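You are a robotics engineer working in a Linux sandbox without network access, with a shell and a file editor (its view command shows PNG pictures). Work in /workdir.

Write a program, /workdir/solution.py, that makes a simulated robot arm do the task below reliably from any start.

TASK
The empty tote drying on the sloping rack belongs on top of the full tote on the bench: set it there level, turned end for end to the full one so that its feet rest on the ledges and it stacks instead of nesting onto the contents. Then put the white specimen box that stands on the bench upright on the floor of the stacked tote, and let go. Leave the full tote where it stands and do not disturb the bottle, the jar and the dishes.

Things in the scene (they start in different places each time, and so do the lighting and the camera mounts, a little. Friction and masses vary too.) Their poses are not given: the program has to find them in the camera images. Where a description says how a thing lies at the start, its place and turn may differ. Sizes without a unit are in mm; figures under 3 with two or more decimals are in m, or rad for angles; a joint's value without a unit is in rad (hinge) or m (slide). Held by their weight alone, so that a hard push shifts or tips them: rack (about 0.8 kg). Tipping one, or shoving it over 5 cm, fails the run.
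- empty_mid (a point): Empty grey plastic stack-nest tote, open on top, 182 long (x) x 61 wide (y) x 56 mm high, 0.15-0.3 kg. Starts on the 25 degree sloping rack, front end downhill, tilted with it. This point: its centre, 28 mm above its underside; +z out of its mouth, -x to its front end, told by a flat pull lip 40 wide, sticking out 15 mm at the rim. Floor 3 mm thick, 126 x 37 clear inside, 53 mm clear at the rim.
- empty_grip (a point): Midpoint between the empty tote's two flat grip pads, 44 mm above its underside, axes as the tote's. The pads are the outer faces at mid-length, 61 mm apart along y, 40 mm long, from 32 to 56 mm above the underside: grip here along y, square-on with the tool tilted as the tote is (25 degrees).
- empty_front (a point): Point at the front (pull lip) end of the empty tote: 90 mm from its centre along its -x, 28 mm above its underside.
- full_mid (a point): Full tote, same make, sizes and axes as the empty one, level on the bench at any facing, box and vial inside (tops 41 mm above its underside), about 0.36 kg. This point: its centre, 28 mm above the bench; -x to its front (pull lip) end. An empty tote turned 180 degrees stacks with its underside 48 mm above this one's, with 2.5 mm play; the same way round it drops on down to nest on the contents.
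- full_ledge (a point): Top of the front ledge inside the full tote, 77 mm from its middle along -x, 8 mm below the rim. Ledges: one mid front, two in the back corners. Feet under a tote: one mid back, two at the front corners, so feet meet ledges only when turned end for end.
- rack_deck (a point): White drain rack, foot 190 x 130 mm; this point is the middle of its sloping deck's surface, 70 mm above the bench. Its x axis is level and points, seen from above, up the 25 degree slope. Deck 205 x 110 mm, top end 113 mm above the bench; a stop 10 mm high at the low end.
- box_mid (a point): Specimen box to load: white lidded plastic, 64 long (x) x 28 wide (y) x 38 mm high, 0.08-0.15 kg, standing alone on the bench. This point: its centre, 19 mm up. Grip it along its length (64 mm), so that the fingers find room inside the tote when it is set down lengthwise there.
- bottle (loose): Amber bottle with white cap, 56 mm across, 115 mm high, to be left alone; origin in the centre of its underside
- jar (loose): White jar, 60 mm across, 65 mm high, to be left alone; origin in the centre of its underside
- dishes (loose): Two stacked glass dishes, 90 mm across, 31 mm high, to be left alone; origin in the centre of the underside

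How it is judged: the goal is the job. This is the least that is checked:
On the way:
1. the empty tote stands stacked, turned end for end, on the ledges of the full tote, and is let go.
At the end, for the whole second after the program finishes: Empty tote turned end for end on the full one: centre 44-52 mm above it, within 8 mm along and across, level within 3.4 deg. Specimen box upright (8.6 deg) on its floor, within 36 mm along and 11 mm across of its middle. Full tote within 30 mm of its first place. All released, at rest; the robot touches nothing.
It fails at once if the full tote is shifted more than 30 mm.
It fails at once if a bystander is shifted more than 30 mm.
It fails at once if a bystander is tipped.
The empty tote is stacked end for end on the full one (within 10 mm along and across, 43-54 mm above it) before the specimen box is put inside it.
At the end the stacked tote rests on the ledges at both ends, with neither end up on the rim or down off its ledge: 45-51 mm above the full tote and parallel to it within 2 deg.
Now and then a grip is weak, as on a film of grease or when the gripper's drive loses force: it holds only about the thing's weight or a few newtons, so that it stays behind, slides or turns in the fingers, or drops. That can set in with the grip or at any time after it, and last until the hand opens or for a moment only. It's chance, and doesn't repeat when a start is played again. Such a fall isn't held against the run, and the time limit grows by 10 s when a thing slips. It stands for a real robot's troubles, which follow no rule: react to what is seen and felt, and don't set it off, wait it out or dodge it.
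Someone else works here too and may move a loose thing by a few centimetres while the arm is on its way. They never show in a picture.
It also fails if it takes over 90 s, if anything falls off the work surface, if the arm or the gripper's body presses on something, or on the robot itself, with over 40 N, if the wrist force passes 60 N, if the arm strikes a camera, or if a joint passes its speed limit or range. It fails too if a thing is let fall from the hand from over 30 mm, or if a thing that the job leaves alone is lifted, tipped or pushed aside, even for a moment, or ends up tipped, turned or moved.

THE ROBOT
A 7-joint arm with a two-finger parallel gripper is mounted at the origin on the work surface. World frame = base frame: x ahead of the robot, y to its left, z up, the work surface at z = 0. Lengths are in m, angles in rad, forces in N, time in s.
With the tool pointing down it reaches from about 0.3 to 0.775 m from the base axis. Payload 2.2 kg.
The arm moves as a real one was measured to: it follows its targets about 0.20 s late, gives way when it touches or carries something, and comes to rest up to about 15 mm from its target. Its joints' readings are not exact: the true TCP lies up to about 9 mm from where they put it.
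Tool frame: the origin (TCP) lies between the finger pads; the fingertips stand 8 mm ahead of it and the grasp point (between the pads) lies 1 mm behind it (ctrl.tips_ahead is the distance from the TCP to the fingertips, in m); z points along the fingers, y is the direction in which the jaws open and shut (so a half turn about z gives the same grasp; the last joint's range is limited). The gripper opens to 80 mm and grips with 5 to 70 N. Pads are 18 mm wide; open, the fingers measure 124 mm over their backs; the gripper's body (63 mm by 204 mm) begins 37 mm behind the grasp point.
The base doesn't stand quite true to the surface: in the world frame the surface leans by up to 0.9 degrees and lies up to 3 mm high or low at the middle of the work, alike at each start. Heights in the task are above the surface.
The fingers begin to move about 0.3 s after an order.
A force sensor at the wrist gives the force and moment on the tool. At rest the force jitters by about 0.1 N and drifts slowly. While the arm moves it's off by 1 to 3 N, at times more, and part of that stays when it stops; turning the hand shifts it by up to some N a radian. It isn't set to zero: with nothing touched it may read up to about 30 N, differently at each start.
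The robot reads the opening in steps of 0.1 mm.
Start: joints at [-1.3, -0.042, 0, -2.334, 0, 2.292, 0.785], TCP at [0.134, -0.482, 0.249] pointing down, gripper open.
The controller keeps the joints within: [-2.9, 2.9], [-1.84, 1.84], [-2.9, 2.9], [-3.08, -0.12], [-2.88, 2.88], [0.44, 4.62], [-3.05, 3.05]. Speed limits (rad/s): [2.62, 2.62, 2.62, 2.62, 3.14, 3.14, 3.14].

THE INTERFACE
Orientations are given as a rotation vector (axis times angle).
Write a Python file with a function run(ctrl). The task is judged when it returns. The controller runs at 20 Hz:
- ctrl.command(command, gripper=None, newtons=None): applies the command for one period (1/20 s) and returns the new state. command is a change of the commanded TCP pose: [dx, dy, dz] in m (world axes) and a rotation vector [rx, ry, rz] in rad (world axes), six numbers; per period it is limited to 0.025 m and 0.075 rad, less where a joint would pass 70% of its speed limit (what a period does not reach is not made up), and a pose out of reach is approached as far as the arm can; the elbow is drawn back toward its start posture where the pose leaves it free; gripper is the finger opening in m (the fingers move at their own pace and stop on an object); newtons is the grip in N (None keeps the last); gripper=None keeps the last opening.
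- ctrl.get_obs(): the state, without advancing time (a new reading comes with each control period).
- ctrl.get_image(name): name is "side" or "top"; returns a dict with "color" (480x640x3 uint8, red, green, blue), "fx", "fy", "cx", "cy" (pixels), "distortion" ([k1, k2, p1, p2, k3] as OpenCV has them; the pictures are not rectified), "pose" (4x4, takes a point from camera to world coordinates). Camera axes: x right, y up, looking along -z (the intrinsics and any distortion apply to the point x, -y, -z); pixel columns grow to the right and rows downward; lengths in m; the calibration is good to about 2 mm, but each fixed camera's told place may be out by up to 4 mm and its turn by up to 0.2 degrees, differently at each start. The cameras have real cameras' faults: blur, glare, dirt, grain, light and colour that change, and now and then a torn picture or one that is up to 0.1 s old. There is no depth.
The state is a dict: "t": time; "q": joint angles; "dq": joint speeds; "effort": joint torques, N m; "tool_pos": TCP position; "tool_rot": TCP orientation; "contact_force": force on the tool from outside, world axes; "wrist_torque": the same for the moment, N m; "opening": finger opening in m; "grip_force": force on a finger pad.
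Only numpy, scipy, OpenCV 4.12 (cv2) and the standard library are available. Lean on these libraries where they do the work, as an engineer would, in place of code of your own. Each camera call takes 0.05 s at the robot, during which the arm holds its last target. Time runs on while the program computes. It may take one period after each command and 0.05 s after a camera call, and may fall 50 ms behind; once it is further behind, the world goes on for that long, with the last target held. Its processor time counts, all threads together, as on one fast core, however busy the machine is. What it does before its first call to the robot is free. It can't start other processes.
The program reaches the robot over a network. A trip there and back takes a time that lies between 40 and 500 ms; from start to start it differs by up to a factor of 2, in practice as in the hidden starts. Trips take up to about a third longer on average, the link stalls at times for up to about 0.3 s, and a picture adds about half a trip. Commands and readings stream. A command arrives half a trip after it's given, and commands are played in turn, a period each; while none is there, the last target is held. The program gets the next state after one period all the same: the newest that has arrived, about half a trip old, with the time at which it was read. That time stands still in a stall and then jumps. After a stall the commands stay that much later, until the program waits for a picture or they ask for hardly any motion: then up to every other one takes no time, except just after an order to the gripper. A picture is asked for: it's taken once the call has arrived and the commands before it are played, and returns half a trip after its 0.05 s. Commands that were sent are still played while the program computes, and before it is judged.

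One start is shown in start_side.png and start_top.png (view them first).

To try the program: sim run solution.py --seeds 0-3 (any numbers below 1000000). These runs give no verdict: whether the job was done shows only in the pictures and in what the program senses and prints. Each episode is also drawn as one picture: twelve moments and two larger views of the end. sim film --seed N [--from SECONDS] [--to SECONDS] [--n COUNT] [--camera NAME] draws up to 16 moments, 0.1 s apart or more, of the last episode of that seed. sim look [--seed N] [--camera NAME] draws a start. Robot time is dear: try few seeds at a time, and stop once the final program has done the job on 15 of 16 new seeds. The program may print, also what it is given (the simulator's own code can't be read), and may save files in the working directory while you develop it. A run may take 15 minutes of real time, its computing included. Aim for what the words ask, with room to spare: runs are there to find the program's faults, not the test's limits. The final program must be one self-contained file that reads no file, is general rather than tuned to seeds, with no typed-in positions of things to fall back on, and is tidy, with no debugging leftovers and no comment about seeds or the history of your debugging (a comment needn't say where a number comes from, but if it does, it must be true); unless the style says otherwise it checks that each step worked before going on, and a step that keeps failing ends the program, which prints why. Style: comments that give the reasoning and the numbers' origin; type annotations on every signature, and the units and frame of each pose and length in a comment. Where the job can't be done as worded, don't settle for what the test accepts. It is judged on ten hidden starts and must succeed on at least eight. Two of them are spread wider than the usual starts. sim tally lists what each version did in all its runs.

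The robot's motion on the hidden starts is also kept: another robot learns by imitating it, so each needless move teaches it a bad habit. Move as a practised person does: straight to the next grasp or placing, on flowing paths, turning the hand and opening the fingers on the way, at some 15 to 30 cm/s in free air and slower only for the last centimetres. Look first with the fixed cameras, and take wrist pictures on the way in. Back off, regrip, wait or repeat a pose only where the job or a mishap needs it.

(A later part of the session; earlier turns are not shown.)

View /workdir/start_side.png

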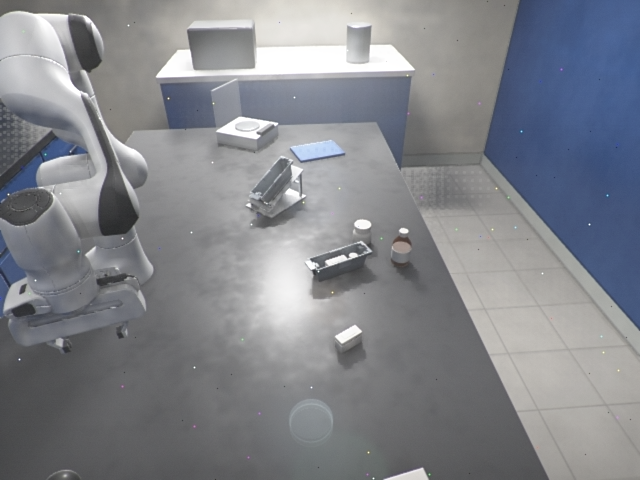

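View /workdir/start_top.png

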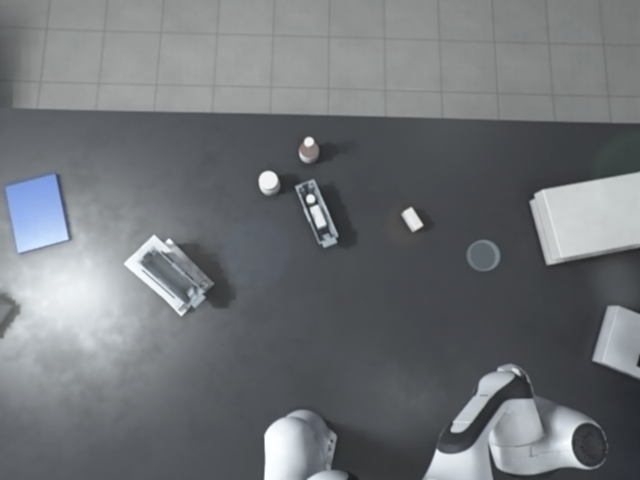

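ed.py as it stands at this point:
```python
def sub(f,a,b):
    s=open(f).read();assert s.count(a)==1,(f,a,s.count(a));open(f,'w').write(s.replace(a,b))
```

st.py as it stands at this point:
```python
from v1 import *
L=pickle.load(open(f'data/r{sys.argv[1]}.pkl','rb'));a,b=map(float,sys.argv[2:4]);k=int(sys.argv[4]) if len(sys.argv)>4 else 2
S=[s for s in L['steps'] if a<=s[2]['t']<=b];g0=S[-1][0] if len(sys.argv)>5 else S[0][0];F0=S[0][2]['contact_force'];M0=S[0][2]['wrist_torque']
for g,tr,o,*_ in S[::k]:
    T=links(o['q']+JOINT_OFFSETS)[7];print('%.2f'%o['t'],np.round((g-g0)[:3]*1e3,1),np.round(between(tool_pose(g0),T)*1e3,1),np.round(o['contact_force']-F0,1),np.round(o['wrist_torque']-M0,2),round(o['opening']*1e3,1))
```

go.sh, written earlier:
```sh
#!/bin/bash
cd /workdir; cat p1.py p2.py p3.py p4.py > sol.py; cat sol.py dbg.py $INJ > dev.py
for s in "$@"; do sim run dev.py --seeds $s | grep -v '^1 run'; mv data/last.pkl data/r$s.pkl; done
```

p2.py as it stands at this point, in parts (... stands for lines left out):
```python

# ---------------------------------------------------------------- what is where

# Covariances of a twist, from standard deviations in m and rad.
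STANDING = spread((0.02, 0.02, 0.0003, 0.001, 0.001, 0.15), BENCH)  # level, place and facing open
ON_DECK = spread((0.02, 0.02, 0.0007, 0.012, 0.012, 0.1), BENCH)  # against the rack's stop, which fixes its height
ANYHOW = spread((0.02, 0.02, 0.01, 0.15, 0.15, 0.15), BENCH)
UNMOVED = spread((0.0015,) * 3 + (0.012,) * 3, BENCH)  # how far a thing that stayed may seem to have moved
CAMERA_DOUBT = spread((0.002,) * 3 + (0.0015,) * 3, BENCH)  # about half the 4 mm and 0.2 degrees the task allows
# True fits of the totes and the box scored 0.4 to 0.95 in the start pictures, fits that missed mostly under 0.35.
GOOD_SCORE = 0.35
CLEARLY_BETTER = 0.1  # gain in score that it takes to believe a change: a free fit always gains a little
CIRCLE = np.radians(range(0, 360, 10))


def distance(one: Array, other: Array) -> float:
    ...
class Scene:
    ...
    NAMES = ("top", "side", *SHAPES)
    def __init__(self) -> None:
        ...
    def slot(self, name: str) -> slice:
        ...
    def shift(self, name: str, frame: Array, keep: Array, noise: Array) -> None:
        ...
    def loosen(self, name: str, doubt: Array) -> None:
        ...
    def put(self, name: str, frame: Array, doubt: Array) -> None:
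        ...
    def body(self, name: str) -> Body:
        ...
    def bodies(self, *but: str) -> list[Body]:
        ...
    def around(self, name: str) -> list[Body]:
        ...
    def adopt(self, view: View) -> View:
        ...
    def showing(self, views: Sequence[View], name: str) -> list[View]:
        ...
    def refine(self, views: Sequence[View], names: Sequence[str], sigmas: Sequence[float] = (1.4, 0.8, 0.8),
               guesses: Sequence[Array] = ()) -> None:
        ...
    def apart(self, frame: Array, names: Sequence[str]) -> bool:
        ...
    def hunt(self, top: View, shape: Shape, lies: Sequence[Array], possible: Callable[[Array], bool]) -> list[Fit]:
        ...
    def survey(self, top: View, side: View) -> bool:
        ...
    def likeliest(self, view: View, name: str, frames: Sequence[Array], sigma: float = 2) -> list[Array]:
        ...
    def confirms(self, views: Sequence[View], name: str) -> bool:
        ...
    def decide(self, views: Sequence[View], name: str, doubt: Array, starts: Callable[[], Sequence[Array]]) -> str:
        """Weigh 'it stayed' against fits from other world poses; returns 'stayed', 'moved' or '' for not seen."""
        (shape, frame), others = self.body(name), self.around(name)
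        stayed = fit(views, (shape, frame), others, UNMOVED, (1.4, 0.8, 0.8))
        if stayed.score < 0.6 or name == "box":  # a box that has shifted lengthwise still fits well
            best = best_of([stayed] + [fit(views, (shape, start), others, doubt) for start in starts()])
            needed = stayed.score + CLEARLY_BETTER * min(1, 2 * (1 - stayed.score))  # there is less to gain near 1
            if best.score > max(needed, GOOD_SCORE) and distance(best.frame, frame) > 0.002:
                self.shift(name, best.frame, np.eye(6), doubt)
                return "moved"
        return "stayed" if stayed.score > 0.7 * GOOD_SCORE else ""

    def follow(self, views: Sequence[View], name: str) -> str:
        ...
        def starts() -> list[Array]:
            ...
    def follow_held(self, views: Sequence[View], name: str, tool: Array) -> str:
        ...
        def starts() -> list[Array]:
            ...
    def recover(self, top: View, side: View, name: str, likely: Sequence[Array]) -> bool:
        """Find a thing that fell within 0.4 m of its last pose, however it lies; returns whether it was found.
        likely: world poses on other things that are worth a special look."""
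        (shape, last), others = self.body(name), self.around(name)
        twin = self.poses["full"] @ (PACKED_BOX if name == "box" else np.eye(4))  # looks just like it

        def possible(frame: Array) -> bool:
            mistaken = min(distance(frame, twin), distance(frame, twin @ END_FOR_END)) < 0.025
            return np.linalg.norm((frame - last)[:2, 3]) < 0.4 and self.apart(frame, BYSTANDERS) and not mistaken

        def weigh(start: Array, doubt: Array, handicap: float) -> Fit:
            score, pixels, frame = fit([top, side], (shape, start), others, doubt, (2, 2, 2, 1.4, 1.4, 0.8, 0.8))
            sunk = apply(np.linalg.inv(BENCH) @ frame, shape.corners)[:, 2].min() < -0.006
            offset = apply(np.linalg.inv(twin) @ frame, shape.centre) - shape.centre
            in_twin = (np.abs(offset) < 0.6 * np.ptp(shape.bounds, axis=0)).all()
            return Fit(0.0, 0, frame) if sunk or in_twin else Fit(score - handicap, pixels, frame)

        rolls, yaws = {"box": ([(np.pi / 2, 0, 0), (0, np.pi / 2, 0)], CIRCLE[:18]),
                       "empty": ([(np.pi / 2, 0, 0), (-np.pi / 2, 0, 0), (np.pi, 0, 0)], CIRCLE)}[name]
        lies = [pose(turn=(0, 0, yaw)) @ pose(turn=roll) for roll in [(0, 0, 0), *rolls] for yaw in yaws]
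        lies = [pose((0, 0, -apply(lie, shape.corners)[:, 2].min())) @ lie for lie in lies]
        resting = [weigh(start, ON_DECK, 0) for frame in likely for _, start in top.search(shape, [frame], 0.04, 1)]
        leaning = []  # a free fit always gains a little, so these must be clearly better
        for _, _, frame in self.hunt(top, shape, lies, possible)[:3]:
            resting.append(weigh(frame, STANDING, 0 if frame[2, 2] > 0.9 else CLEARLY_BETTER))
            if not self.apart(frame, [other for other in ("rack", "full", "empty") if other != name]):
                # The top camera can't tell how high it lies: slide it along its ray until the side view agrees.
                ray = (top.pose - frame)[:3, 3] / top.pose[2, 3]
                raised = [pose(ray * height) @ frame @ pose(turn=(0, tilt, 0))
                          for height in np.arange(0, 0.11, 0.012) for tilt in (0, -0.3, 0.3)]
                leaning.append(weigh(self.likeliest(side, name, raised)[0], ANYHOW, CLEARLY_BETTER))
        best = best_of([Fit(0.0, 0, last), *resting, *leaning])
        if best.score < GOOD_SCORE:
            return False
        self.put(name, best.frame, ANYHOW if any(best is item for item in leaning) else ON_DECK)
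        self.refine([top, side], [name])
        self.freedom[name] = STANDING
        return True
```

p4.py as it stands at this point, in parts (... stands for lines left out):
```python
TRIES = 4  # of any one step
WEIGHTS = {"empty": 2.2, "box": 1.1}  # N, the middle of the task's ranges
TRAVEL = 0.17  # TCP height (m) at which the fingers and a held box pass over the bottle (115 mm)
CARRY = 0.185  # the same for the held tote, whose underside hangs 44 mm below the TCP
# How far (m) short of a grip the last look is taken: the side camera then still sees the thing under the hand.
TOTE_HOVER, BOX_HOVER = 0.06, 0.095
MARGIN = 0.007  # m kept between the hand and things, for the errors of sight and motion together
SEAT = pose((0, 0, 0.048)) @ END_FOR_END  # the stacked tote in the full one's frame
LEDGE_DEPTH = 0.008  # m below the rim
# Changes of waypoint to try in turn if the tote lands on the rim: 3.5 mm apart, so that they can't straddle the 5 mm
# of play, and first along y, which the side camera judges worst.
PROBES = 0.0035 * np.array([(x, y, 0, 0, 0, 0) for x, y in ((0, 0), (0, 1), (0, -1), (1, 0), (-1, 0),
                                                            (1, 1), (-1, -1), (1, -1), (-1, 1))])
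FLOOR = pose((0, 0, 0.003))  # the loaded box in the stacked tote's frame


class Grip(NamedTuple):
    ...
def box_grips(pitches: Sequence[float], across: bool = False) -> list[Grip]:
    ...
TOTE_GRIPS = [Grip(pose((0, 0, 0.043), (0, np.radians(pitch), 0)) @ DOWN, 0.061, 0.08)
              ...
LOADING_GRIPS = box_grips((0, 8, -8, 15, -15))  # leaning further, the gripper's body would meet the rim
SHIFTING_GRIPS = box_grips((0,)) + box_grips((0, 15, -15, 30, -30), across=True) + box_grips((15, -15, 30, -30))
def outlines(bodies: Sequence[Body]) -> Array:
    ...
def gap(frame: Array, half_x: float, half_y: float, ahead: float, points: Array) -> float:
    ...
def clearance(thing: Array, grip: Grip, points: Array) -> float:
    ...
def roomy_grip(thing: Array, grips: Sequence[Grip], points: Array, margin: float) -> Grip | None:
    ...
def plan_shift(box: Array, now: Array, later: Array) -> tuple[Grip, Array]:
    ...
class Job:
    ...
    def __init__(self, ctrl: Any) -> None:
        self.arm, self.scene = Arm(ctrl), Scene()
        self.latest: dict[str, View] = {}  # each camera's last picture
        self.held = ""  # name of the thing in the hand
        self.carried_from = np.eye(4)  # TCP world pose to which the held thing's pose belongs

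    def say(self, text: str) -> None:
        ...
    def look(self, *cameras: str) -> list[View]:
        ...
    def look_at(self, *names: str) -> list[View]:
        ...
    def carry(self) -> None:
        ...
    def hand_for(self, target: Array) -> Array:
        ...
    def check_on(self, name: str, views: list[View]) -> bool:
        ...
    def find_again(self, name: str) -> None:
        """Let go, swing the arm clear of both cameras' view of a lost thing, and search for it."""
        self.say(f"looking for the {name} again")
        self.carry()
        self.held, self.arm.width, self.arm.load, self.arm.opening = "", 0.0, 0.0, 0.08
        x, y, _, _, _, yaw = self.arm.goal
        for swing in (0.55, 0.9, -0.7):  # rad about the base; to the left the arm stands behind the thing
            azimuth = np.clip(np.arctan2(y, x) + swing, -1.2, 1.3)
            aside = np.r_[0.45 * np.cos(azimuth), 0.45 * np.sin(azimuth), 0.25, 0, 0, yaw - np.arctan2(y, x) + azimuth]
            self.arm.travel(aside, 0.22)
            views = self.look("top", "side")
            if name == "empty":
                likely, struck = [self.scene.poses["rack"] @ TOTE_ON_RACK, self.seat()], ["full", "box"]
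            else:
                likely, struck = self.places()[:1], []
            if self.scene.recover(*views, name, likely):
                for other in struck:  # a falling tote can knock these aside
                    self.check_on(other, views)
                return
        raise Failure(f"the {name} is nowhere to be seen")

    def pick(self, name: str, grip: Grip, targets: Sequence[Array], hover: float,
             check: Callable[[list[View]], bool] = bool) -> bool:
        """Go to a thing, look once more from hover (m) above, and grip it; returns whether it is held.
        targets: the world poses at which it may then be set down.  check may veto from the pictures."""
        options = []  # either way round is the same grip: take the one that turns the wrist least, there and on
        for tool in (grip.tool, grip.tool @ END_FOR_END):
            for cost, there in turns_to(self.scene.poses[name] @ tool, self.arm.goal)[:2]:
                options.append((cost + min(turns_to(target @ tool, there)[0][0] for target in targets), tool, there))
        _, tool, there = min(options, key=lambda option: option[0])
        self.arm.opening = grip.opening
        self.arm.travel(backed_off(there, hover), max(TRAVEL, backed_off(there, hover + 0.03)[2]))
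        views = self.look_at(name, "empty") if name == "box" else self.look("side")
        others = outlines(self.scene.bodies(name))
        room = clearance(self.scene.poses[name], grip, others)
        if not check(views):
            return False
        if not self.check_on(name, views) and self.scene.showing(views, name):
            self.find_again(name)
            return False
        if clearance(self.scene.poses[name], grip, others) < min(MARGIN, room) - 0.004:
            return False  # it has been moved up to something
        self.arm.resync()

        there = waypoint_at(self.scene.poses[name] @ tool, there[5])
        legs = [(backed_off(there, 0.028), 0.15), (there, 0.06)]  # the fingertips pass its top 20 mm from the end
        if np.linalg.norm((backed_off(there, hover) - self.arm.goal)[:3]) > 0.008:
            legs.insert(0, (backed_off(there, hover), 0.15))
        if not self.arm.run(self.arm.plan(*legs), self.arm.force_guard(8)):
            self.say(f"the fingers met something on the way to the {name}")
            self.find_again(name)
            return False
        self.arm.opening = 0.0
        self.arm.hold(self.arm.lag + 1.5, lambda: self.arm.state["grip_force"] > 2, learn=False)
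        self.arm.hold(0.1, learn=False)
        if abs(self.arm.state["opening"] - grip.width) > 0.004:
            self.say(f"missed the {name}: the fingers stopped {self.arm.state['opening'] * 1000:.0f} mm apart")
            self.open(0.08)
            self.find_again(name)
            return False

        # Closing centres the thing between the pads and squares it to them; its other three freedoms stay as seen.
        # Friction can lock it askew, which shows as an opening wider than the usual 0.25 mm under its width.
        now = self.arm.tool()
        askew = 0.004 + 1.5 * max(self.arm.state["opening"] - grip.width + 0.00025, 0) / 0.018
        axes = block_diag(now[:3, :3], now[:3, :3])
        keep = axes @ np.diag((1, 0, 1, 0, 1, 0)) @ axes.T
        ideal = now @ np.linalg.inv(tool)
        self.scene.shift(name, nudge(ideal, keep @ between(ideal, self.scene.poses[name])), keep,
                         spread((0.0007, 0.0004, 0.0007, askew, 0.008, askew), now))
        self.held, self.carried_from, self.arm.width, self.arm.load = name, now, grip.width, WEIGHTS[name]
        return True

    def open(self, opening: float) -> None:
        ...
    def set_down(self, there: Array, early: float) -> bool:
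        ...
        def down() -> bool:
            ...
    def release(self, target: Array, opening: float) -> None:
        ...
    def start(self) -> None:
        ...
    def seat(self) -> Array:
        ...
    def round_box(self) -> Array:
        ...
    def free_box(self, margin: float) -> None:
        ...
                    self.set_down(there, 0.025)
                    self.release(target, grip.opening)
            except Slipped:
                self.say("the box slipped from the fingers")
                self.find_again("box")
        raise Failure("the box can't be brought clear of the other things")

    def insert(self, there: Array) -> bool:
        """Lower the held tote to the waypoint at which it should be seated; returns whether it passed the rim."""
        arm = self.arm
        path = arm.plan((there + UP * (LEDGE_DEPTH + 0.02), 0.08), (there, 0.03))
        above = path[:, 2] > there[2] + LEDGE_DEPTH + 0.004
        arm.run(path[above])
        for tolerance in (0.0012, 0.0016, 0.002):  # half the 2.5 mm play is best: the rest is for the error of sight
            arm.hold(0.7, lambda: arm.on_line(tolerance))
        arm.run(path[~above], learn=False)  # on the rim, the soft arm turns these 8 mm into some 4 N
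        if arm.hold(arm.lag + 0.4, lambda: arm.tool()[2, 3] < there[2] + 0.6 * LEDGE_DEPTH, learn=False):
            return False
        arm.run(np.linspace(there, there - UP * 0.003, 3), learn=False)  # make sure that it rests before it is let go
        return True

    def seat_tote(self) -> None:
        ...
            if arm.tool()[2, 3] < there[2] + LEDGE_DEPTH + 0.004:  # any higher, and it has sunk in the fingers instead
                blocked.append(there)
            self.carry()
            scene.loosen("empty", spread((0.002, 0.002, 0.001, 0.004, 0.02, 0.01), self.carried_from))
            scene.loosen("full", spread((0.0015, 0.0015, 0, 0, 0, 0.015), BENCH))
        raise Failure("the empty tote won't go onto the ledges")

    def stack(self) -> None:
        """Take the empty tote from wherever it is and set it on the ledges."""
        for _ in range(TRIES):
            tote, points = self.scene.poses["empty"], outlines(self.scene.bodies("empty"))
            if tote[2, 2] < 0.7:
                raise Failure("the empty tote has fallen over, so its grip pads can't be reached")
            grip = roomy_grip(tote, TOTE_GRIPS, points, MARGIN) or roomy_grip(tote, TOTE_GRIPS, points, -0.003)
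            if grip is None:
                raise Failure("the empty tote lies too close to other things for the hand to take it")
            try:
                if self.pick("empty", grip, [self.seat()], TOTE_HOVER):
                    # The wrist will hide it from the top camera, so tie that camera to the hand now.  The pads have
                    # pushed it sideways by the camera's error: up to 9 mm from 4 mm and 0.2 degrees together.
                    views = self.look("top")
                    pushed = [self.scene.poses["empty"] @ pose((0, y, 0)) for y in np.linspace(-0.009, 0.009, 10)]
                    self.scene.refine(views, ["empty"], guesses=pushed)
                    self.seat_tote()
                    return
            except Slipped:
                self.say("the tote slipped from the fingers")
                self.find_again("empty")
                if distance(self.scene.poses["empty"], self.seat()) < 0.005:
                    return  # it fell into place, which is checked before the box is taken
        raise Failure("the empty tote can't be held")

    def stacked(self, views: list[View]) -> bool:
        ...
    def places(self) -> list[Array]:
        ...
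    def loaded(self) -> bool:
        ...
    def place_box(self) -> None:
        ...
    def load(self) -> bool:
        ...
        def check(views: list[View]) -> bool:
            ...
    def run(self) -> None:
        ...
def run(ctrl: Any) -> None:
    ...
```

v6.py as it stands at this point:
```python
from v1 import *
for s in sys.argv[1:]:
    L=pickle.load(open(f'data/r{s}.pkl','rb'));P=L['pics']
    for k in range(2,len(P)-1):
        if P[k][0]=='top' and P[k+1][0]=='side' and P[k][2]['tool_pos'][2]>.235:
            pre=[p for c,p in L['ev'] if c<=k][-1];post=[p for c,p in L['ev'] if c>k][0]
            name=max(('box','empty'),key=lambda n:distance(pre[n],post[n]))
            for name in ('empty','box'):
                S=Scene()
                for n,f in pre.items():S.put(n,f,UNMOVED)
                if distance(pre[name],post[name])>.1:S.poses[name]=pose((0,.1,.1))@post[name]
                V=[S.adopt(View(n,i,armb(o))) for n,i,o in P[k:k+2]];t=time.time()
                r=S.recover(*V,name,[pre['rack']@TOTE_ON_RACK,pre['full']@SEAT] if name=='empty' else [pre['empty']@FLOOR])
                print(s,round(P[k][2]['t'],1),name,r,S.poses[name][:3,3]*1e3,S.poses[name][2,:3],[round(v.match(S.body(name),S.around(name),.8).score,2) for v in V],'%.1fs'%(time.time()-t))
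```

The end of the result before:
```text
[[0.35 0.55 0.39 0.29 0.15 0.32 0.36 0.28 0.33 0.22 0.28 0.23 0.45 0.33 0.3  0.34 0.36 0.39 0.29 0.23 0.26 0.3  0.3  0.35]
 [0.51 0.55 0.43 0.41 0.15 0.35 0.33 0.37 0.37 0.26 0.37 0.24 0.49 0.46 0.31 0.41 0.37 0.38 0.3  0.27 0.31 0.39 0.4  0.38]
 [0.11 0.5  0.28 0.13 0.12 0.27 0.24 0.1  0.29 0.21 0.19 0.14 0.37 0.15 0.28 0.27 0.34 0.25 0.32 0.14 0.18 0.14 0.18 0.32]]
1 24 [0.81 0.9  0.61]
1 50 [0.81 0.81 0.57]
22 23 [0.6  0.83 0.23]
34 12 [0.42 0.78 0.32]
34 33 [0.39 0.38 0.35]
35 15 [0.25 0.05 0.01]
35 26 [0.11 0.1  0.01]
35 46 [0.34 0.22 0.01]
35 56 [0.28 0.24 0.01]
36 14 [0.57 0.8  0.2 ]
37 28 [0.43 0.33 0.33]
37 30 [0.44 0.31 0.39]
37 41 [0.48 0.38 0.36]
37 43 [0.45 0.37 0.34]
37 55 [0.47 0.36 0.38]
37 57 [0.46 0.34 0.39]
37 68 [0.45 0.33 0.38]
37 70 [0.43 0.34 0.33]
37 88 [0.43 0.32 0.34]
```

```bash
cd /workdir; export OPENBLAS_NUM_THREADS=1; python3 - <<'E'
from ed import sub
sub('p2.py','''        resting = [weigh(start, ON_DECK, 0) for frame in likely for _, start in top.search(shape, [frame], 0.04, 1)]
        leaning = []  # a free fit always gains a little, so these must be clearly better
        for _, _, frame in self.hunt(top, shape, lies, possible)[:3]:
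            resting.append(weigh(frame, STANDING, 0 if frame[2, 2] > 0.9 else CLEARLY_BETTER))
            if not self.apart(frame, [other for other in ("rack", "full", "empty") if other != name]):
                # The top camera can't tell how high it lies: slide it along its ray until the side view agrees.
                ray = (top.pose - frame)[:3, 3] / top.pose[2, 3]
                raised = [pose(ray * height) @ frame @ pose(turn=(0, tilt, 0))
                          for height in np.arange(0, 0.11, 0.012) for tilt in (0, -0.3, 0.3)]
                leaning.append(weigh(self.likeliest(side, name, raised)[0], ANYHOW, CLEARLY_BETTER))
''','''        likely = [frame for frame in likely if np.linalg.norm((frame - last)[:2, 3]) < 0.22]
        likely = [start for frame in likely for _, start in top.search(shape, [frame], 0.04, 1)]
        found = [item.frame for item in self.hunt(top, shape, lies, possible)[:3]]
        resting = [weigh(frame, ON_DECK, 0) for frame in likely]
        resting += [weigh(frame, STANDING, 0 if frame[2, 2] > 0.9 else CLEARLY_BETTER) for frame in found]
        leaning = []  # a free fit always gains a little, so these must be clearly better
        tips = [pose(shape.centre, turn) @ pose(-shape.centre)
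                for turn in ((0, 0, 0), (0, 0.3, 0), (0, -0.3, 0), (0.5, 0, 0), (-0.5, 0, 0))]
        for frame in likely + found if best_of([Fit(0.0, 0, last), *resting]).score < 0.75 else []:
            if not self.apart(frame, [other for other in ("rack", "full", "empty") if other != name]):
                # The top camera can't tell how high it lies: slide it along its ray until the side view agrees.
                ray = (top.pose - frame)[:3, 3] / (top.pose - frame)[2, 3]
                raised = [pose(ray * (height - frame[2, 3])) @ frame @ tip
                          for height in np.arange(0, 0.1, 0.012) for tip in tips]
                leaning.append(weigh(self.likeliest(side, name, raised)[0], ANYHOW, CLEARLY_BETTER))
''')
sub('p2.py','likely: world poses on other things that are worth a special look.','likely: world poses on other things that are worth a special look if it was lost near them.')
sub('p2.py','''UNMOVED = spread((0.0015,) * 3 + (0.012,) * 3, BENCH)  # how far a thing that stayed may seem to have moved
''','''# How far a thing that stayed may seem to have moved.  More along x: from the side, no sinking looks like that.
UNMOVED = spread((0.003, 0.0015, 0.0015) + (0.012,) * 3, BENCH)
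''')
sub('p2.py','UNMOVED, (1.4, 0.8, 0.8))','UNMOVED, (2, 1.4, 0.8, 0.8))')
sub('p4.py','''likely, struck = [self.scene.poses["rack"] @ TOTE_ON_RACK, self.seat()], ["full", "box"]''','''likely, struck = [self.on_rack, self.seat()], ["full", "box"]''')
sub('p4.py','''        self.carried_from = np.eye(4)''','''        self.on_rack = np.eye(4)  # world pose in which the empty tote started
        self.carried_from = np.eye(4)''')
sub('p4.py','''"side")):
                return
''','''"side")):
                self.on_rack = self.scene.poses["empty"]
                return
''')
sub('p4.py','''        grip, targets''' if False else '''        options = []  # either way''','''        if not 0.3 < np.hypot(*self.scene.poses[name][:2, 3]) < 0.775:
            raise Failure(f"the {name} lies out of reach")
        options = []  # either way''')
s=open('p4.py').read();a=s.index("    def insert(self");b=s.index("    def stack(self)")
s=s[:a]+'''    def insert(self, there: Array, rim: float) -> bool:
        """Lower the held tote at a waypoint's place, its feet meeting the rim at about the TCP height rim (m);
        returns whether it went on down onto the ledges."""
        arm, seated = self.arm, np.r_[there[:2], rim - LEDGE_DEPTH, there[3:]]
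        path = arm.plan((seated + UP * (LEDGE_DEPTH + 0.02), 0.08), (seated, 0.03))
        above = path[:, 2] > rim + 0.004
        arm.run(path[above])
        for tolerance in (0.0012, 0.0016, 0.002):  # half the 2.5 mm play is best: the rest is for the error of sight
            arm.hold(0.7, lambda: arm.on_line(tolerance))
        rests = arm.force_guard(2)  # about its weight
        arm.run(path[~above], learn=False)  # on the rim, the soft arm turns these 8 mm into some 4 N
        if arm.hold(arm.lag + 0.4, lambda: arm.tool()[2, 3] < rim - PAST_RIM, learn=False):
            return False
        for _ in range(3):  # feel for the ledges in short steps: the readings come too late to stop a long one
            arm.run(np.linspace(arm.goal, arm.goal - UP * 0.004, 4)[1:], learn=False)
            if not arm.hold(arm.lag + 0.1, rests, learn=False):
                break
        return True

    def line_up(self, may_have_slipped: bool, in_doubt: bool) -> bool:
        """Bring the held tote over the full one and measure the two against each other; returns whether it slipped."""
        # Look from 35 mm above the rim, where a tote that has sagged in the fingers still clears it.
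        arm, scene, hover, slipped = self.arm, self.scene, pose((0, 0, LEDGE_DEPTH + 0.035)), False
        for _ in range(TRIES):
            there = turns_to(self.hand_for(hover @ self.seat()), arm.goal)[0][1]
            arm.travel(there, CARRY if np.linalg.norm((there - arm.goal)[:2]) > 0.05 else there[2])
            arm.hold(0.15)
            views = self.look_at("empty")
            arm.resync()
            if may_have_slipped and scene.follow_held(views, "empty", self.carried_from) == "moved":
                self.say("the tote has shifted in the fingers")
                slipped = True
            scene.follow(views, "full")
            guesses = [pose(probe[:3]) @ scene.poses["empty"] for probe in PROBES] if in_doubt else []
            scene.refine(views, ["empty", "full"], guesses=guesses)
            if distance(scene.poses["empty"], hover @ self.seat()) < 0.02:
                return slipped
        raise Failure("the totes can't be lined up")

    def seat_tote(self) -> None:
        """Set the held tote on the ledges and let go.  Sliding it about on the rim would drag the full tote along,
        so each further try comes down afresh at a new spot."""
        touches: list[Array] = []  # world x and y of each try, and the TCP height at which it stopped, m
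        puzzled = True  # whether the last stop fitted neither the rim nor the ledges
        for _ in PROBES:
            if self.line_up(puzzled, bool(touches)):
                touches = []
            there = waypoint_at(self.hand_for(self.seat()), self.arm.goal[5])
            # Touch measures the rim's height better than sight, and a spot that let it sink lower is worth another try.
            seen = there[2] + LEDGE_DEPTH
            rim = max((touch[2] for touch in touches), default=seen)
            blocked = [touch[:2] for touch in touches if touch[2] > rim - 1.5 * PAST_RIM]
            there = min(there + PROBES, key=lambda at: sum(np.linalg.norm(at[:2] - old) < 0.0025 for old in blocked))
            if self.insert(there, rim):
                self.release(self.seat(), 0.08)
                self.say("tote set down")
                return
            self.say("the tote stopped short of the ledges")
            touches.append(np.r_[there[:2], self.arm.tool()[2, 3]])
            puzzled = touches[-1][2] > seen + 0.004
            self.carry()
            self.scene.loosen("empty", spread((0.002, 0.002, 0.001, 0.004, 0.02, 0.01), self.carried_from))
            self.scene.loosen("full", spread((0.0015, 0.0015, 0, 0, 0, 0.015), BENCH))
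        raise Failure("the empty tote won't go onto the ledges")

'''+s[b:]
s=s.replace('''LEDGE_DEPTH = 0.008  # m below the rim
''','''LEDGE_DEPTH = 0.008  # m below the rim
PAST_RIM = 0.004  # m; a tote that has sunk this far below the rim has gone in
''').replace("rim - 1.5 * PAST_RIM","rim - PAST_RIM - 0.001")
open('p4.py','w').write(s)
E
cat p1.py p2.py p3.py p4.py > sol.py; awk 'length>120{print FILENAME":"FNR": "$0}' p?.py; sed -i 's/^        best = best_of(\[Fit(0.0, 0, last)/        print("        ",[(round(f.score,2),f.pixels) for f in resting],[(round(f.score,2),f.pixels) for f in leaning])\n&/' sol.py
sed -i "s/for name in ('empty','box'):/for name in ('empty',):/; s/if distance(pre\[name\],post\[name\])>.1:.*/S.poses[name]=pre['full']@SEAT if s=='37' else pose((0,.05,.1))@post[name]/; s/pre\['rack'\]@TOTE_ON_RACK/L['ev'][0][1]['empty']/" v6.py; python3 v6.py 1 22 34 35 36 37 | head -34;cat p1.py p2.py p3.py p4.py > sol.py;  python3 v7.py 3 4 9 12 30 31 32 33 35 38| grep yaw
```

```text
         [(0.62, 3110), (0.74, 2873), (0.0, 0), (0.49, 1078), (0.52, 2256)] [(0.54, 2659), (0.55, 2812), (0.0, 0), (0.0, 0), (0.32, 2823)]
1 24.2 empty True [548.36  54.61  46.5 ] [-0.01  0.02  1.  ] [0.83, 0.53] 3.4s
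         [(0.61, 3180), (0.65, 3729), (0.0, 0), (0.52, 2218), (0.44, 1083)] [(0.46, 2559), (0.6, 3672), (0.6, 3664), (0.2, 3072), (0.0, 0)]
1 50.3 empty True [546.38  56.03  46.68] [-0.01  0.01  1.  ] [0.67, 0.64] 3.5s
         [(0.44, 3484), (0.8, 3857), (0.14, 3607)] []
22 23.1 empty True [395.53  39.24  -0.47] [-0.    0.01  1.  ] [0.79, 0.82] 1.2s
         [(0.46, 1628), (0.45, 1523), (0.32, 1354), (0.35, 1427)] [(0.0, 0), (0.48, 1447), (0.0, 0), (0.0, 0)]
34 12.2 empty True [489.97 299.95  43.44] [ 0.07  0.99 -0.11] [0.4, 0.25] 2.4s
         [(0.22, 3895), (0.0, 3349), (0.0, 0), (0.0, 0)] [(0.0, 0), (0.0, 0), (0.0, 0)]
34 33.1 empty False [507.72 -86.69  98.71] [ 0.   -0.01  1.  ] [0.2, 0.41] 2.5s
         [(0.89, 3906), (0.43, 1143), (0.0, 0)] []
35 15.0 empty True [ 518.36 -100.27   -1.78] [-0.01  0.    1.  ] [0.9, 0.89] 1.1s
         [(0.88, 3909), (0.57, 3869), (0.0, 0)] []
35 25.8 empty True [ 524.7  -101.44   -1.8 ] [-0.01  0.    1.  ] [0.89, 0.88] 1.2s
         [(0.82, 4575), (0.0, 0), (0.0, 0), (0.0, 0)] []
35 45.9 empty True [ 500.8  -284.63   44.95] [ 0.   -0.01  1.  ] [0.81, 0.83] 1.4s
         [(0.83, 4574), (0.0, 0), (0.0, 0), (0.0, 0)] []
35 56.3 empty True [ 500.84 -284.7    44.96] [-0.   -0.01  1.  ] [0.81, 0.83] 1.4s
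         [(0.42, 3299), (0.05, 3728), (0.0, 0), (0.27, 2704), (0.37, 1578)] [(0.37, 3621), (-0.02, 3483), (0.0, 0), (0.0, 0), (0.29, 3347)]
36 14.0 empty True [602.45 240.3   69.99] [ 0.42 -0.01  0.91] [0.6, 0.17] 3.9s
         [(0.21, 3310), (0.16, 5058), (0.05, 4271), (0.19, 2462)] []
37 27.5 empty False [534.16 -96.33  46.15] [0.01 0.01 1.  ] [0.12, 0.08] 1.4s
         [(0.21, 3316), (0.14, 5067), (0.04, 4286), (0.03, 3318)] []
37 29.6 empty False [534.15 -96.34  46.15] [0.01 0.01 1.  ] [0.11, 0.09] 1.3s
         [(0.22, 3772), (0.0, 0), (0.0, 0), (0.0, 0)] [(0.16, 3876), (0.0, 0), (-0.01, 4154), (0.0, 0)]
37 41.1 empty False [534.15 -96.29  46.16] [0.01 0.01 1.  ] [0.05, 0.07] 3.2s
         [(0.22, 3771), (0.0, 0), (0.0, 0), (0.0, 0)] [(0.09, 4113), (0.0, 0), (-0.01, 4142), (0.0, 0)]
37 43.5 empty False [534.17 -96.29  46.16] [0.01 0.01 1.  ] [0.04, 0.07] 3.4s
         [(0.24, 3773), (0.0, 0), (0.0, 0), (0.0, 0)] [(0.16, 3895), (0.0, 0), (0.0, 0), (0.0, 0)]
37 54.7 empty False [534.19 -96.25  46.16] [0.01 0.01 1.  ] [0.04, 0.09] 3.2s
         [(0.23, 3777), (0.0, 0), (0.0, 0), (0.0, 0)] [(0.15, 3892), (0.0, 0), (0.0, 0), (0.0, 0)]
37 57.0 empty False [534.21 -96.26  46.16] [0.01 0.01 1.  ] [0.04, 0.08] 3.2s
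         [(0.23, 3770), (0.0, 0), (0.0, 0), (0.0, 0)] [(0.16, 3890), (0.0, 0), (0.0, 0), (0.0, 0)]
37 67.6 empty False [534.33 -96.2   46.14] [0.01 0.01 1.  ] [0.04, 0.09] 3.2s
3 yaw 156 m[-1.  0.  3.] m[-1.  0.  3.] m[-1.  0.  4.] m[-1.  0.  6.] m[-1.  0.  4.] m[-1.  0.  1.] m[-1.  0.  5.] 
4 yaw -32 m[ 1. -0. -1.] m[ 1. -1.  2.] m[  1.   1. -23.] m[  1.   2. -29.] m[ 0. -0. -0.] m[  1.   1. -21.] m[ 0. -0.  1.] 
9 yaw -121 s[-0.  3. -2.] m[  1.   1. -24.] m[  1.   1. -15.] s[-3. -0. 57.] m[  1.   2. -23.] m[  1.   1. -23.] m[  1.   1. -18.] 
12 yaw 166 s[0. 3. 1.] m[1. 1. 1.] m[1. 1. 2.] s[-2.  0. 55.] m[1. 1. 2.] m[-5. -6. 83.] m[ -7. -13.  82.] 
30 yaw 131 s[0. 3. 1.] m[-0. -0.  2.] m[-1. -0.  5.] s[-4.  1. 57.] m[-1.  0.  9.] m[-3.  1. 24.] m[-2.  0. 11.] 
31 yaw 46 s[0. 4. 0.] m[  1.   0. -10.] m[ 0.  1. -2.] s[  3.   0. -59.] m[ 0.  1. -3.] m[ 1.  0. -7.] m[ 0.  1. -3.] 
32 yaw 153 s[0. 3. 2.] m[-1.  2. 12.] m[-1.  2. 12.] s[-3.  1. 56.] m[-1.  2. 14.] m[-1.  3. 23.] m[-1.  2. 14.] 
33 yaw 88 s[0. 3. 1.] s[ 0. 10.  1.] m[-0.  0. -3.] s[-3.  1. 56.] m[-0.  0.  0.] m[-0. -0. -7.] m[-0.  0.  1.] 
35 yaw 61 s[1. 3. 2.] m[1. 1. 5.] m[1. 0. 0.] m[0. 0. 5.] m[ 1. -0. -6.] m[ 1.  0. -3.] m[  3.  -1. -18.] 
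38 yaw 67 s[0. 4. 1.] m[  0.  -0. -12.] m[ -0.  -1. -14.] s[-3.  1. 57.] m[-0. -0. -9.] m[  1.  -1. -18.] m[-0. -0. -7.]
```

```bash
cd /workdir; export OPENBLAS_NUM_THREADS=1; python3 - <<'E'
s=open('p2.py').read();a=s.index("        leaning = []  # a free fit");b=s.index("        best = best_of([Fit(0.0, 0, last), *resting, *leaning])")
s=s[:a]+'''        starts = list(likely)
        for frame in found:
            if not self.apart(frame, [other for other in ("rack", "full", "empty") if other != name]):
                # The top camera can't tell how high it lies: slide it along its ray until the side view agrees.
                ray = (top.pose - frame)[:3, 3] / top.pose[2, 3]
                raised = [pose(ray * height) @ frame @ pose(turn=(0, tilt, 0))
                          for height in np.arange(0, 0.11, 0.012) for tilt in (0, -0.3, 0.3)]
                starts.append(self.likeliest(side, name, raised)[0])
        leaning = [weigh(start, ANYHOW, CLEARLY_BETTER) for start in starts]
'''+s[b:]
open('p2.py','w').write(s)
E
cat p1.py p2.py p3.py p4.py > sol.py; python3 v6.py 1 22 35 36;  INJ=i4.py ./go.sh 37; ./go.sh 2
```

```text
1 24.2 empty True [548.36  54.61  46.5 ] [-0.01  0.02  1.  ] [0.83, 0.53] 2.4s
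1 50.3 empty True [546.38  56.03  46.68] [-0.01  0.01  1.  ] [0.67, 0.64] 2.5s
22 23.1 empty True [395.53  39.24  -0.47] [-0.    0.01  1.  ] [0.79, 0.82] 1.2s
35 15.0 empty True [ 518.36 -100.27   -1.78] [-0.01  0.    1.  ] [0.9, 0.89] 1.9s
35 25.8 empty True [ 524.7  -101.44   -1.8 ] [-0.01  0.    1.  ] [0.89, 0.88] 1.6s
35 45.9 empty True [ 500.8  -284.63   44.95] [ 0.   -0.01  1.  ] [0.81, 0.83] 2.6s
35 56.3 empty True [ 500.84 -284.7    44.96] [-0.   -0.01  1.  ] [0.81, 0.83] 2.8s
36 14.0 empty True [508.83 163.13  23.52] [ 0.02 -0.98  0.22] [0.82, 0.63] 2.7s
seed 37: ran (34.02 s, 2.33 s of it while the program computed)
  peaks (forces smoothed over 0.04 s; joint_speed as a share of its limit): {'wrist_N': 6.05, 'joint_speed': 0.5}
  printed:
          6.0 follow empty stayed side 0.67/1102 [0. 0. 0. 0. 0. 0.]
          refine ['side'] empty [-0.2 -0.  -0.  -0.6  2.   1.9]
          8.1 pick empty True [ 0.4  1.5  0.3  2.9 -6.5  3.7] 0.06075 [ 0.4  0.5  0.2 -2.2 -0.2  3.1  0.8]
          refine ['top'] empty [ 0.2  0.  -0.  -0.2  0.8 -0.9]
          12.1 follow empty stayed top 0.80/395 side 0.75/1031 [0. 0. 0. 0. 0. 0.]
          12.1 follow full stayed top 0.00/0 side 0.73/1147 [0. 0. 0. 0. 0. 0.]
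          refine ['top', 'side'] empty [-0.   0.6 -0.   2.2 -3.2 -3.9] full [ 0.6 -0.1 -0.   0.   0.1 -1. ]
    INJECT bias
          15.7 insert False [ 2.4 -1.6  8.6 -5.1 -7.9 -0.7] [-5.4  9.  -7.2] lag 0.43 [-0.4 -4.   1.1 -5.3 -0.2 -2.9]
     15.7 s  the tote stopped short of the ledges
          17.1 follow full stayed top 0.00/0 side 0.53/1137 [0. 0. 0. 0. 0. 0.]
          refine ['top', 'side'] empty [ 4.7 -0.1 -0.2  3.   2.   4.9] full [ 0.5 -0.7 -0.  -0.   0.1 -7.7]
          19.8 insert True [0.5 0.5 1.  0.4 2.7 0.2] [-6.3  9.  -8.9] lag 0.43 [ 0.6 -2.6  0.2 -2.  -0.3 -2.4]
     20.4 s  tote set down
          refine ['top', 'side'] empty [ 1.3 -0.4  0.  -0.9  0.1 -1.4]
          stacked True [ 0.9 -1.7  0.  -0.3  0.8 -1.3] top 0.72/2049 side 0.83/1702
          23.4 follow box moved top 0.00/0 side 0.89/780 [-1.8  2.6  0.   0.  -0.1  9.3]
     23.4 s  the box has moved
          refine ['top', 'side'] box [-0.2  0.2  0.  -0.  -0.2  4.8]
          26.0 pick box True [ 0.4 -1.2 -1.2  2.4  6.2 -1.8] 0.06372 [-0.7  0.5 -0.  -2.4  0.   2.8 -2.3]
          28.9 follow empty stayed side 0.73/1430 [0. 0. 0. 0. 0. 0.]
          refine ['side'] empty [-0.1 -0.  -0.  -0.1  0.6 -0.6]
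          30.7 set_down True [-0.4  1.3  1.3]
          confirms True side 0.35/361
     32.6 s  done: the totes are stacked and the box stands inside
seed 37 drawn, picture: /workdir/pics/film_51_37.png
seed 2: ran (31.64 s, 2.5 s of it while the program computed)
  peaks (forces smoothed over 0.04 s; joint_speed as a share of its limit): {'wrist_N': 7.55, 'joint_speed': 0.49}; upsets: ['box was moved 19 mm at 19.0 s']
  printed:
          6.4 follow empty stayed side 0.56/1285 [0. 0. 0. 0. 0. 0.]
          refine ['side'] empty [-0.1  0.  -0.  -2.1  1.4 -1.3]
          8.6 pick empty True [-0.5  0.9  1.1  3.2  0.1  4.2] 0.06075 [ 0.6  0.5 -0.1 -2.2 -0.7  3.1  1.7]
          refine ['top'] empty [-0.3 -0.2 -0.1  1.  -0.9  0.2]
          13.0 follow empty stayed top 0.40/467 side 0.29/866 [0. 0. 0. 0. 0. 0.]
          13.0 follow full stayed top 0.00/0 side 0.61/819 [0. 0. 0. 0. 0. 0.]
          refine ['top', 'side'] empty [ 0.1 -2.2  1.1 -0.3  0.6  2.6] full [-2.  -0.4 -0.  -0.   0.   0.2]
          16.7 insert True [ 0.   0.6 -0.3  1.1  1.9 -1.3] [ -2.1  -3.3 -13.6] lag 0.55 [-0.5 -0.1 -0.6  1.7 -0.  -1.6]
     17.3 s  tote set down
          refine ['top', 'side'] empty [ 1.4 -0.2 -0.1  0.3  0.5  1.5]
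          stacked True [ 0.5 -1.6 -0.1  0.5 -0.2  0.3] top 0.85/590 side 0.74/1185
          20.5 follow box moved top 0.00/0 side 0.75/433 [16.1 -4.4 -0.   0.  -0.1 13.6]
     20.5 s  the box has moved
          refine ['top', 'side'] box [ 0.  -0.1  0.  -0.   0.   0.8]
          23.4 pick box True [-0.  -0.2 -1.7 -1.1 -0.2 -0.3] 0.06372 [-0.3  0.8 -0.1 -1.7  0.1  2.5  0.2]
          26.2 follow empty stayed side 0.52/1050 [0. 0. 0. 0. 0. 0.]
          refine ['side'] empty [ 0.   0.  -0.   0.1  0.   0.3]
          28.1 set_down True [-3.7 -0.5  0.6]
          confirms True side 0.30/363
     30.2 s  done: the totes are stacked and the box stands inside
seed 2 drawn, picture: /workdir/pics/film_52_2.png
```

```bash
cd /workdir; export OPENBLAS_NUM_THREADS=1; sed -i 's/distance(best.frame, frame) > 0.002:/distance(best.frame, frame) > 0.0035:/' p2.py; cat p1.py p2.py p3.py p4.py > sol.py; python3 st.py 2 26.3 29 2 e; python3 st.py 22 52.3 55 2 e; python3 st.py 38 51.6 54.3 2 e
```

```text
26.35 [ 0.  -0.  85.1] [-0.7 -1.1 83.5 -9.5 -2.8  0.2] [0. 0. 0.] [0. 0. 0.] 63.7
26.37 [ 0.  -0.  84.1] [-0.7 -1.2 83.5 -9.5 -2.9  0.1] [-0.1  0.  -0.2] [ 0. -0. -0.] 63.7
26.55 [ 0.  -0.  80.8] [-0.7 -1.2 83.5 -9.4 -3.  -0.2] [-0.1  0.  -0.2] [ 0.01 -0.    0.01] 63.7
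26.61 [ 0.  -0.  74.5] [-0.7 -1.2 83.5 -9.4 -3.  -0.2] [0.  0.2 0. ] [0.01 0.01 0.  ] 63.7
26.73 [ 0.  -0.  65.4] [-0.7 -1.1 83.5 -8.9 -3.  -0.8] [-0.1  0.1 -0.1] [-0.   -0.    0.01] 63.7
26.82 [ 0.  -0.  54.1] [-0.6 -0.9 83.5 -4.6 -3.6 -2.1] [-0.2  0.1  0.5] [-0.    0.    0.01] 63.7
26.92 [ 0.  -0.  42.2] [-0.7 -0.9 83.2 -2.2 -3.2 -2.3] [-0.3  0.   0.4] [-0.01 -0.03  0.01] 63.7
27.03 [ 0.  -0.  31.5] [-0.9 -1.  81.1 -0.5 -1.8 -2.3] [-0.2  0.3  0.4] [-0.02 -0.    0.01] 63.7
27.13 [ 0.  -0.  22.7] [-1.  -0.9 76.9 -0.1 -3.4 -2.1] [ 0.3  0.5 -0. ] [-0.01 -0.01  0.01] 63.7
27.25 [ 0.  -0.  15.8] [-1.7 -0.9 68.1 -0.  -4.5 -2. ] [ 0.6  0.5 -0.5] [-0.01 -0.    0.  ] 63.7
27.34 [ 0.  -0.  10.5] [-2.4 -0.9 58.7 -0.1 -4.6 -2. ] [-0.7  0.5  0.4] [-0.01  0.   -0.  ] 63.7
27.45 [ 0.  -0.   6.3] [-3.  -1.  46.1 -0.2 -3.7 -2.1] [-1.2  0.3 -0.9] [-0.01  0.01  0.  ] 63.7
27.55 [0.  0.  2.4] [-3.4 -1.1 34.5 -0.3 -2.4 -2.1] [-0.4 -0.3 -0.2] [-0.02 -0.01  0.01] 63.7
27.65 [ 0.   0.  -0.8] [-4.2 -1.  24.2 -0.6 -0.8 -2.3] [-0.8 -0.5 -0.5] [-0.02 -0.    0.01] 63.7
27.75 [ 0.   0.  -2.9] [-5.  -0.9 15.9 -0.9  0.7 -2.3] [-0.2  1.1 -0.1] [-0.03  0.    0.01] 63.7
27.85 [ 0.   0.  -3.8] [-5.5 -0.7  9.9 -0.8  1.  -2.7] [-0.2 -0.4 -0.2] [-0.03 -0.17  0.01] 63.7
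27.93 [ 0.   0.  -3.9] [-5.3 -0.5  6.8 -1.  -1.2 -2.7] [ 0.8  0.4 -0.2] [-0.03 -0.2   0.01] 63.7
28.03 [ 0.   0.  -3.9] [-5.1 -0.4  3.4 -1.1 -1.7 -2.4] [0.7 0.1 0.1] [-0.01 -0.11  0.01] 63.7
28.13 [ 0.   0.  -3.9] [-3.7 -0.5  0.6 -0.8  1.1 -2.3] [-0.1 -0.4  0.2] [-0.02  0.01  0.01] 63.7
28.24 [ 0.   0.  -3.9] [-1.  -0.8  0.3 -0.9 -1.2 -2.5] [0.8 0.1 2.6] [-0.06 -0.04  0.02] 63.7
28.32 [ 0.   0.  -3.9] [ 0.2 -0.9  0.3 -1.1 -2.3 -2.4] [-1.5 -0.2  5.5] [-0.04  0.35  0.  ] 63.7
28.43 [ 0.   0.  -3.9] [ 0.8 -1.   0.3 -1.  -1.9 -2.4] [-0.8  0.3  5. ] [-0.04  0.3  -0.  ] 63.7
28.52 [ 0.   0.  -3.9] [ 1.2 -1.   0.3 -1.  -1.8 -2.4] [-0.9  0.3  5. ] [-0.04  0.29  0.  ] 63.7
28.62 [ 0.   0.  -3.9] [ 1.2 -1.   0.3 -0.9 -1.6 -2.4] [-1.   0.3  5.8] [-0.04  0.35  0.  ] 63.7
28.73 [ 0.   0.  -3.9] [ 1.2 -1.   0.3 -0.9 -1.6 -2.4] [-0.9  0.2  6.2] [-0.04  0.34 -0.  ] 63.7
28.82 [ 0.   0.  -3.9] [ 1.1 -1.  -0.  -0.9 -1.  -2.3] [0.6 0.1 2. ] [-0.01 -0.03  0.01] 66.0
28.95 [ 0.   0.  -2.7] [ 0.1 -0.8 -3.1 -0.2  4.6 -2.2] [-0.   0.2  1.3] [-0.01 -0.   -0.  ] 74.7
52.35 [ 0.1 -0.1 63.7] [  0.8   2.8  62.8  23.  -11.6 -12.9] [0. 0. 0.] [0. 0. 0.] 63.7
52.44 [ 0.1 -0.1 62.7] [  0.9   2.9  62.8  23.  -11.6 -12.8] [0.2 0.1 0. ] [ 0.01 -0.    0.01] 63.7
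52.60 [ 0.1 -0.1 59.4] [  0.9   2.9  62.8  23.  -11.7 -12.7] [ 0.1  0.1 -0.1] [ 0.   -0.   -0.01] 63.7
52.69 [ 0.1 -0.1 53.1] [  0.9   2.9  62.8  23.  -11.7 -12.7] [ 0.1 -0.   0.2] [0. 0. 0.] 63.7
52.78 [ 0.1 -0.  43.9] [  0.9   2.8  62.7  19.9 -10.9  -8.8] [ 0.5 -0.   0.4] [ 0.02  0.   -0.  ] 63.7
52.85 [ 0.  -0.  32.7] [ 0.7  2.5 62.5 12.9 -8.7 -1. ] [ 0.1 -0.1  0.5] [-0.01 -0.02  0.  ] 63.7
53.00 [ 0.  -0.  20.8] [ 0.3  2.8 60.5  2.7 -3.   4.7] [ 0.3 -0.   0.1] [ 0.03 -0.01  0.01] 63.7
53.09 [ 0. -0. 10.] [ 0.6  3.3 58.1 -0.4 -2.7  4.3] [-0.2  0.6 -0. ] [ 0.03 -0.04  0.02] 63.7
53.17 [ 0.  -0.   1.3] [ 0.5  3.4 54.6 -2.1 -3.2  3.8] [0.2 0.3 0.5] [ 0.04 -0.05  0.01] 63.7
53.27 [ 0.  -0.  -5.6] [ 0.   3.2 47.2 -3.5 -3.4  3.1] [-0.1  0.8 -0.3] [ 0.03 -0.02  0.01] 63.7
53.36 [  0.   -0.  -10.9] [-0.7  2.9 37.9 -4.3 -3.2  2.4] [-0.1  0.7  1.3] [ 0.03 -0.02  0.  ] 63.7
53.42 [  0.   -0.  -15.1] [-1.1  2.7 30.1 -4.5 -2.9  2.1] [1.4 0.6 0.8] [ 0.03 -0.02  0.01] 63.7
53.58 [  0.   0. -19.] [-1.9  2.3 12.3 -4.3 -1.5  1.2] [-0.2 -0.2  0. ] [ 0.03 -0.02  0.01] 63.7
53.65 [  0.    0.  -22.2] [-2.4  2.2  4.4 -4.  -0.7  0.8] [ 0.3 -0.4  0.8] [ 0.03 -0.03  0.  ] 63.7
53.77 [  0.    0.  -24.3] [-3.2  2.4 -5.5 -2.8  0.3  0.4] [ 0.4 -0.5 -1. ] [ 0.01 -0.05 -0.01] 63.7
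53.90 [  0.    0.  -25.1] [ -3.8   2.6 -12.9  -0.8   3.2  -0. ] [-0.5 -0.3 -0.5] [ 0.02 -0.02  0.02] 63.7
53.98 [  0.    0.  -25.2] [ -3.6   2.5 -15.5  -0.6   2.1  -0.5] [-3.1  1.3  9.6] [0.56 0.82 0.03] 63.7
54.09 [  0.    0.  -25.2] [ -1.9   2.  -15.2  -1.1  -0.3  -0.6] [-0.8  0.5  3.6] [0.26 0.31 0.01] 63.7
54.17 [  0.    0.  -25.2] [ -0.3   1.5 -15.2  -1.5  -2.1  -0.7] [-0.7  0.4  5.3] [0.26 0.35 0.01] 63.7
54.28 [  0.    0.  -25.2] [  1.1   1.1 -15.3  -1.8  -3.6  -0.8] [-1.   0.4  7.2] [0.32 0.45 0.01] 63.7
54.33 [  0.    0.  -25.2] [  1.4   1.  -15.3  -1.9  -3.9  -0.9] [-1.3  0.3  7.5] [0.33 0.48 0.01] 63.7
54.42 [  0.    0.  -25.2] [  1.6   0.9 -15.3  -1.9  -4.2  -0.9] [-1.5  0.5  8.4] [0.38 0.56 0.01] 63.7
54.59 [  0.    0.  -25.2] [  1.6   0.9 -15.3  -1.9  -4.2  -0.9] [-1.8  0.9  8.7] [0.4  0.58 0.02] 63.7
54.65 [  0.    0.  -25.2] [  1.4   0.9 -15.9  -1.6  -3.2  -1. ] [ 0.7 -0.1  1.7] [ 0.01 -0.06  0.01] 65.9
54.78 [  0.   0. -24.] [ -0.8   0.9 -21.7   0.5   4.2  -2.1] [0.9 0.2 0.6] [ 0.03 -0.03  0.01] 74.9
54.90 [  0.    0.  -16.6] [ -1.9   0.6 -25.5   1.3   6.9  -2.7] [ 0.3 -0.7  0.7] [ 0.04 -0.04 -0.01] 75.9
55.00 [0. 0. 0.] [ -2.1   0.4 -26.4   1.3   7.4  -2.7] [ 0.2 -0.   0.6] [ 0.04 -0.04 -0.  ] 76.0
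51.65 [-0.1  0.  89. ] [ 0.7  0.6 87.5 -2.8 -5.8  4.3] [0. 0. 0.] [0. 0. 0.] 63.7
51.75 [-0.1  0.  88. ] [ 0.7  0.5 87.5 -2.8 -5.9  4.2] [ 0.1  0.1 -0.2] [-0.01 -0.01 -0.  ] 63.7
51.86 [-0.1  0.  84.7] [ 0.7  0.5 87.5 -2.8 -5.9  4.2] [ 0.1 -0.  -0.1] [ 0.   -0.01  0.  ] 63.7
51.91 [-0.   0.  78.4] [ 0.7  0.5 87.5 -2.8 -5.9  4.1] [-0.   0.1 -0.2] [-0.01 -0.01  0.  ] 63.7
51.91 [-0.   0.  69.3] [ 0.7  0.5 87.5 -2.8 -5.9  4.1] [-0.   0.1 -0.2] [-0.01 -0.01  0.  ] 63.7
52.15 [-0.  0. 58.] [ 1.2  1.4 87.4 -2.2 -6.   4.4] [ 0.5 -0.4 -0. ] [-0.   -0.01  0.01] 63.7
52.23 [-0.   0.  46.1] [ 1.3  1.9 86.9 -1.7 -5.4  4.3] [ 0.2 -0.4  0.2] [-0.01 -0.    0.01] 63.7
52.35 [-0.   0.  35.4] [ 1.3  2.2 86.2 -1.  -4.4  4.2] [0.5 0.  0. ] [ 0.01 -0.01 -0.  ] 63.7
52.46 [-0.   0.  26.6] [ 1.4  2.1 84.9 -1.5 -5.1  3.6] [ 0.6 -0.2  0.5] [-0.01 -0.03  0.  ] 63.7
52.55 [-0.   0.  19.7] [ 1.1  2.1 81.4 -1.3 -6.8  2.7] [1.  0.5 0.4] [ 0.01 -0.02 -0.  ] 63.7
52.66 [-0.   0.  14.4] [ 0.3  1.8 73.4  1.  -8.9  0.4] [-0.   0.2  0.4] [ 0.01 -0.01 -0.01] 63.7
52.72 [-0.   0.  10.2] [-0.4  1.5 67.7  2.3 -9.5 -1.3] [ 1.5 -0.2 -0.3] [-0.01 -0.02 -0.01] 63.7
52.81 [0.  0.  6.3] [-1.5  0.8 57.1  3.6 -9.2 -3.8] [1.1 0.3 0.6] [-0.02  0.01 -0.01] 63.7
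52.81 [0. 0. 3.] [-1.5  0.8 57.1  3.6 -9.2 -3.8] [1.1 0.3 0.6] [-0.02  0.01 -0.01] 63.7
53.06 [0. 0. 1.] [-3.2  0.8 28.7  4.5 -5.7 -5.5] [-0.1 -1.  -0.4] [-0.01 -0.    0.  ] 63.7
53.16 [0.  0.  0.1] [-3.9  1.  20.4  3.9 -4.  -5.4] [0.2 0.1 0.3] [ 0.01 -0.02 -0.02] 63.7
53.25 [0. 0. 0.] [-4.5  1.1 14.9  3.4 -2.3 -5.4] [-0.  -0.6 -0.4] [-0.01 -0.01 -0.  ] 63.7
53.34 [0. 0. 0.] [-4.6  1.1 11.   2.1 -2.3 -5.1] [ 0.8 -0.4  0. ] [-0.05 -0.09 -0.01] 63.7
53.45 [0. 0. 0.] [-4.7  1.   7.6  0.6 -2.9 -5. ] [ 0.6 -0.2  0.8] [-0.04 -0.1  -0.01] 63.7
53.56 [0. 0. 0.] [-4.9  1.1  4.7  0.5 -1.8 -4.8] [ 0.2 -0.1  0.1] [-0.02 -0.02 -0.  ] 63.7
53.65 [0. 0. 0.] [-3.1  0.3  4.4 -0.9 -3.3 -3.7] [ 0.3 -0.3 -0.4] [-0.04 -0.03  0.01] 63.7
53.76 [0. 0. 0.] [-0.5 -0.7  4.3 -2.3 -5.1 -2.1] [-0.4 -0.2  4.1] [-0.09  0.23 -0.01] 63.7
53.81 [0. 0. 0.] [ 0.  -0.8  4.3 -1.1 -3.4 -1.4] [-0.4  0.1  2. ] [-0.06  0.1  -0.02] 63.7
53.92 [0. 0. 0.] [ 0.9 -0.9  4.3 -0.4 -2.1 -0.1] [-0.3 -0.2  2.3] [-0.09  0.15 -0.  ] 63.7
54.03 [0. 0. 0.] [ 1.  -0.8  4.3 -0.8 -1.8  0.9] [-0.1 -0.5  1.7] [-0.13  0.09  0.  ] 63.7
54.16 [0. 0. 0.] [ 1.1 -0.6  4.2 -1.2 -1.4  1.7] [ 0.1 -0.6  2.3] [-0.14  0.11  0.  ] 63.7
54.26 [0. 0. 0.] [ 1.1 -0.6  4.2 -1.5 -1.1  1.9] [ 0.1 -0.6  2.5] [-0.15  0.09  0.  ] 63.7
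```

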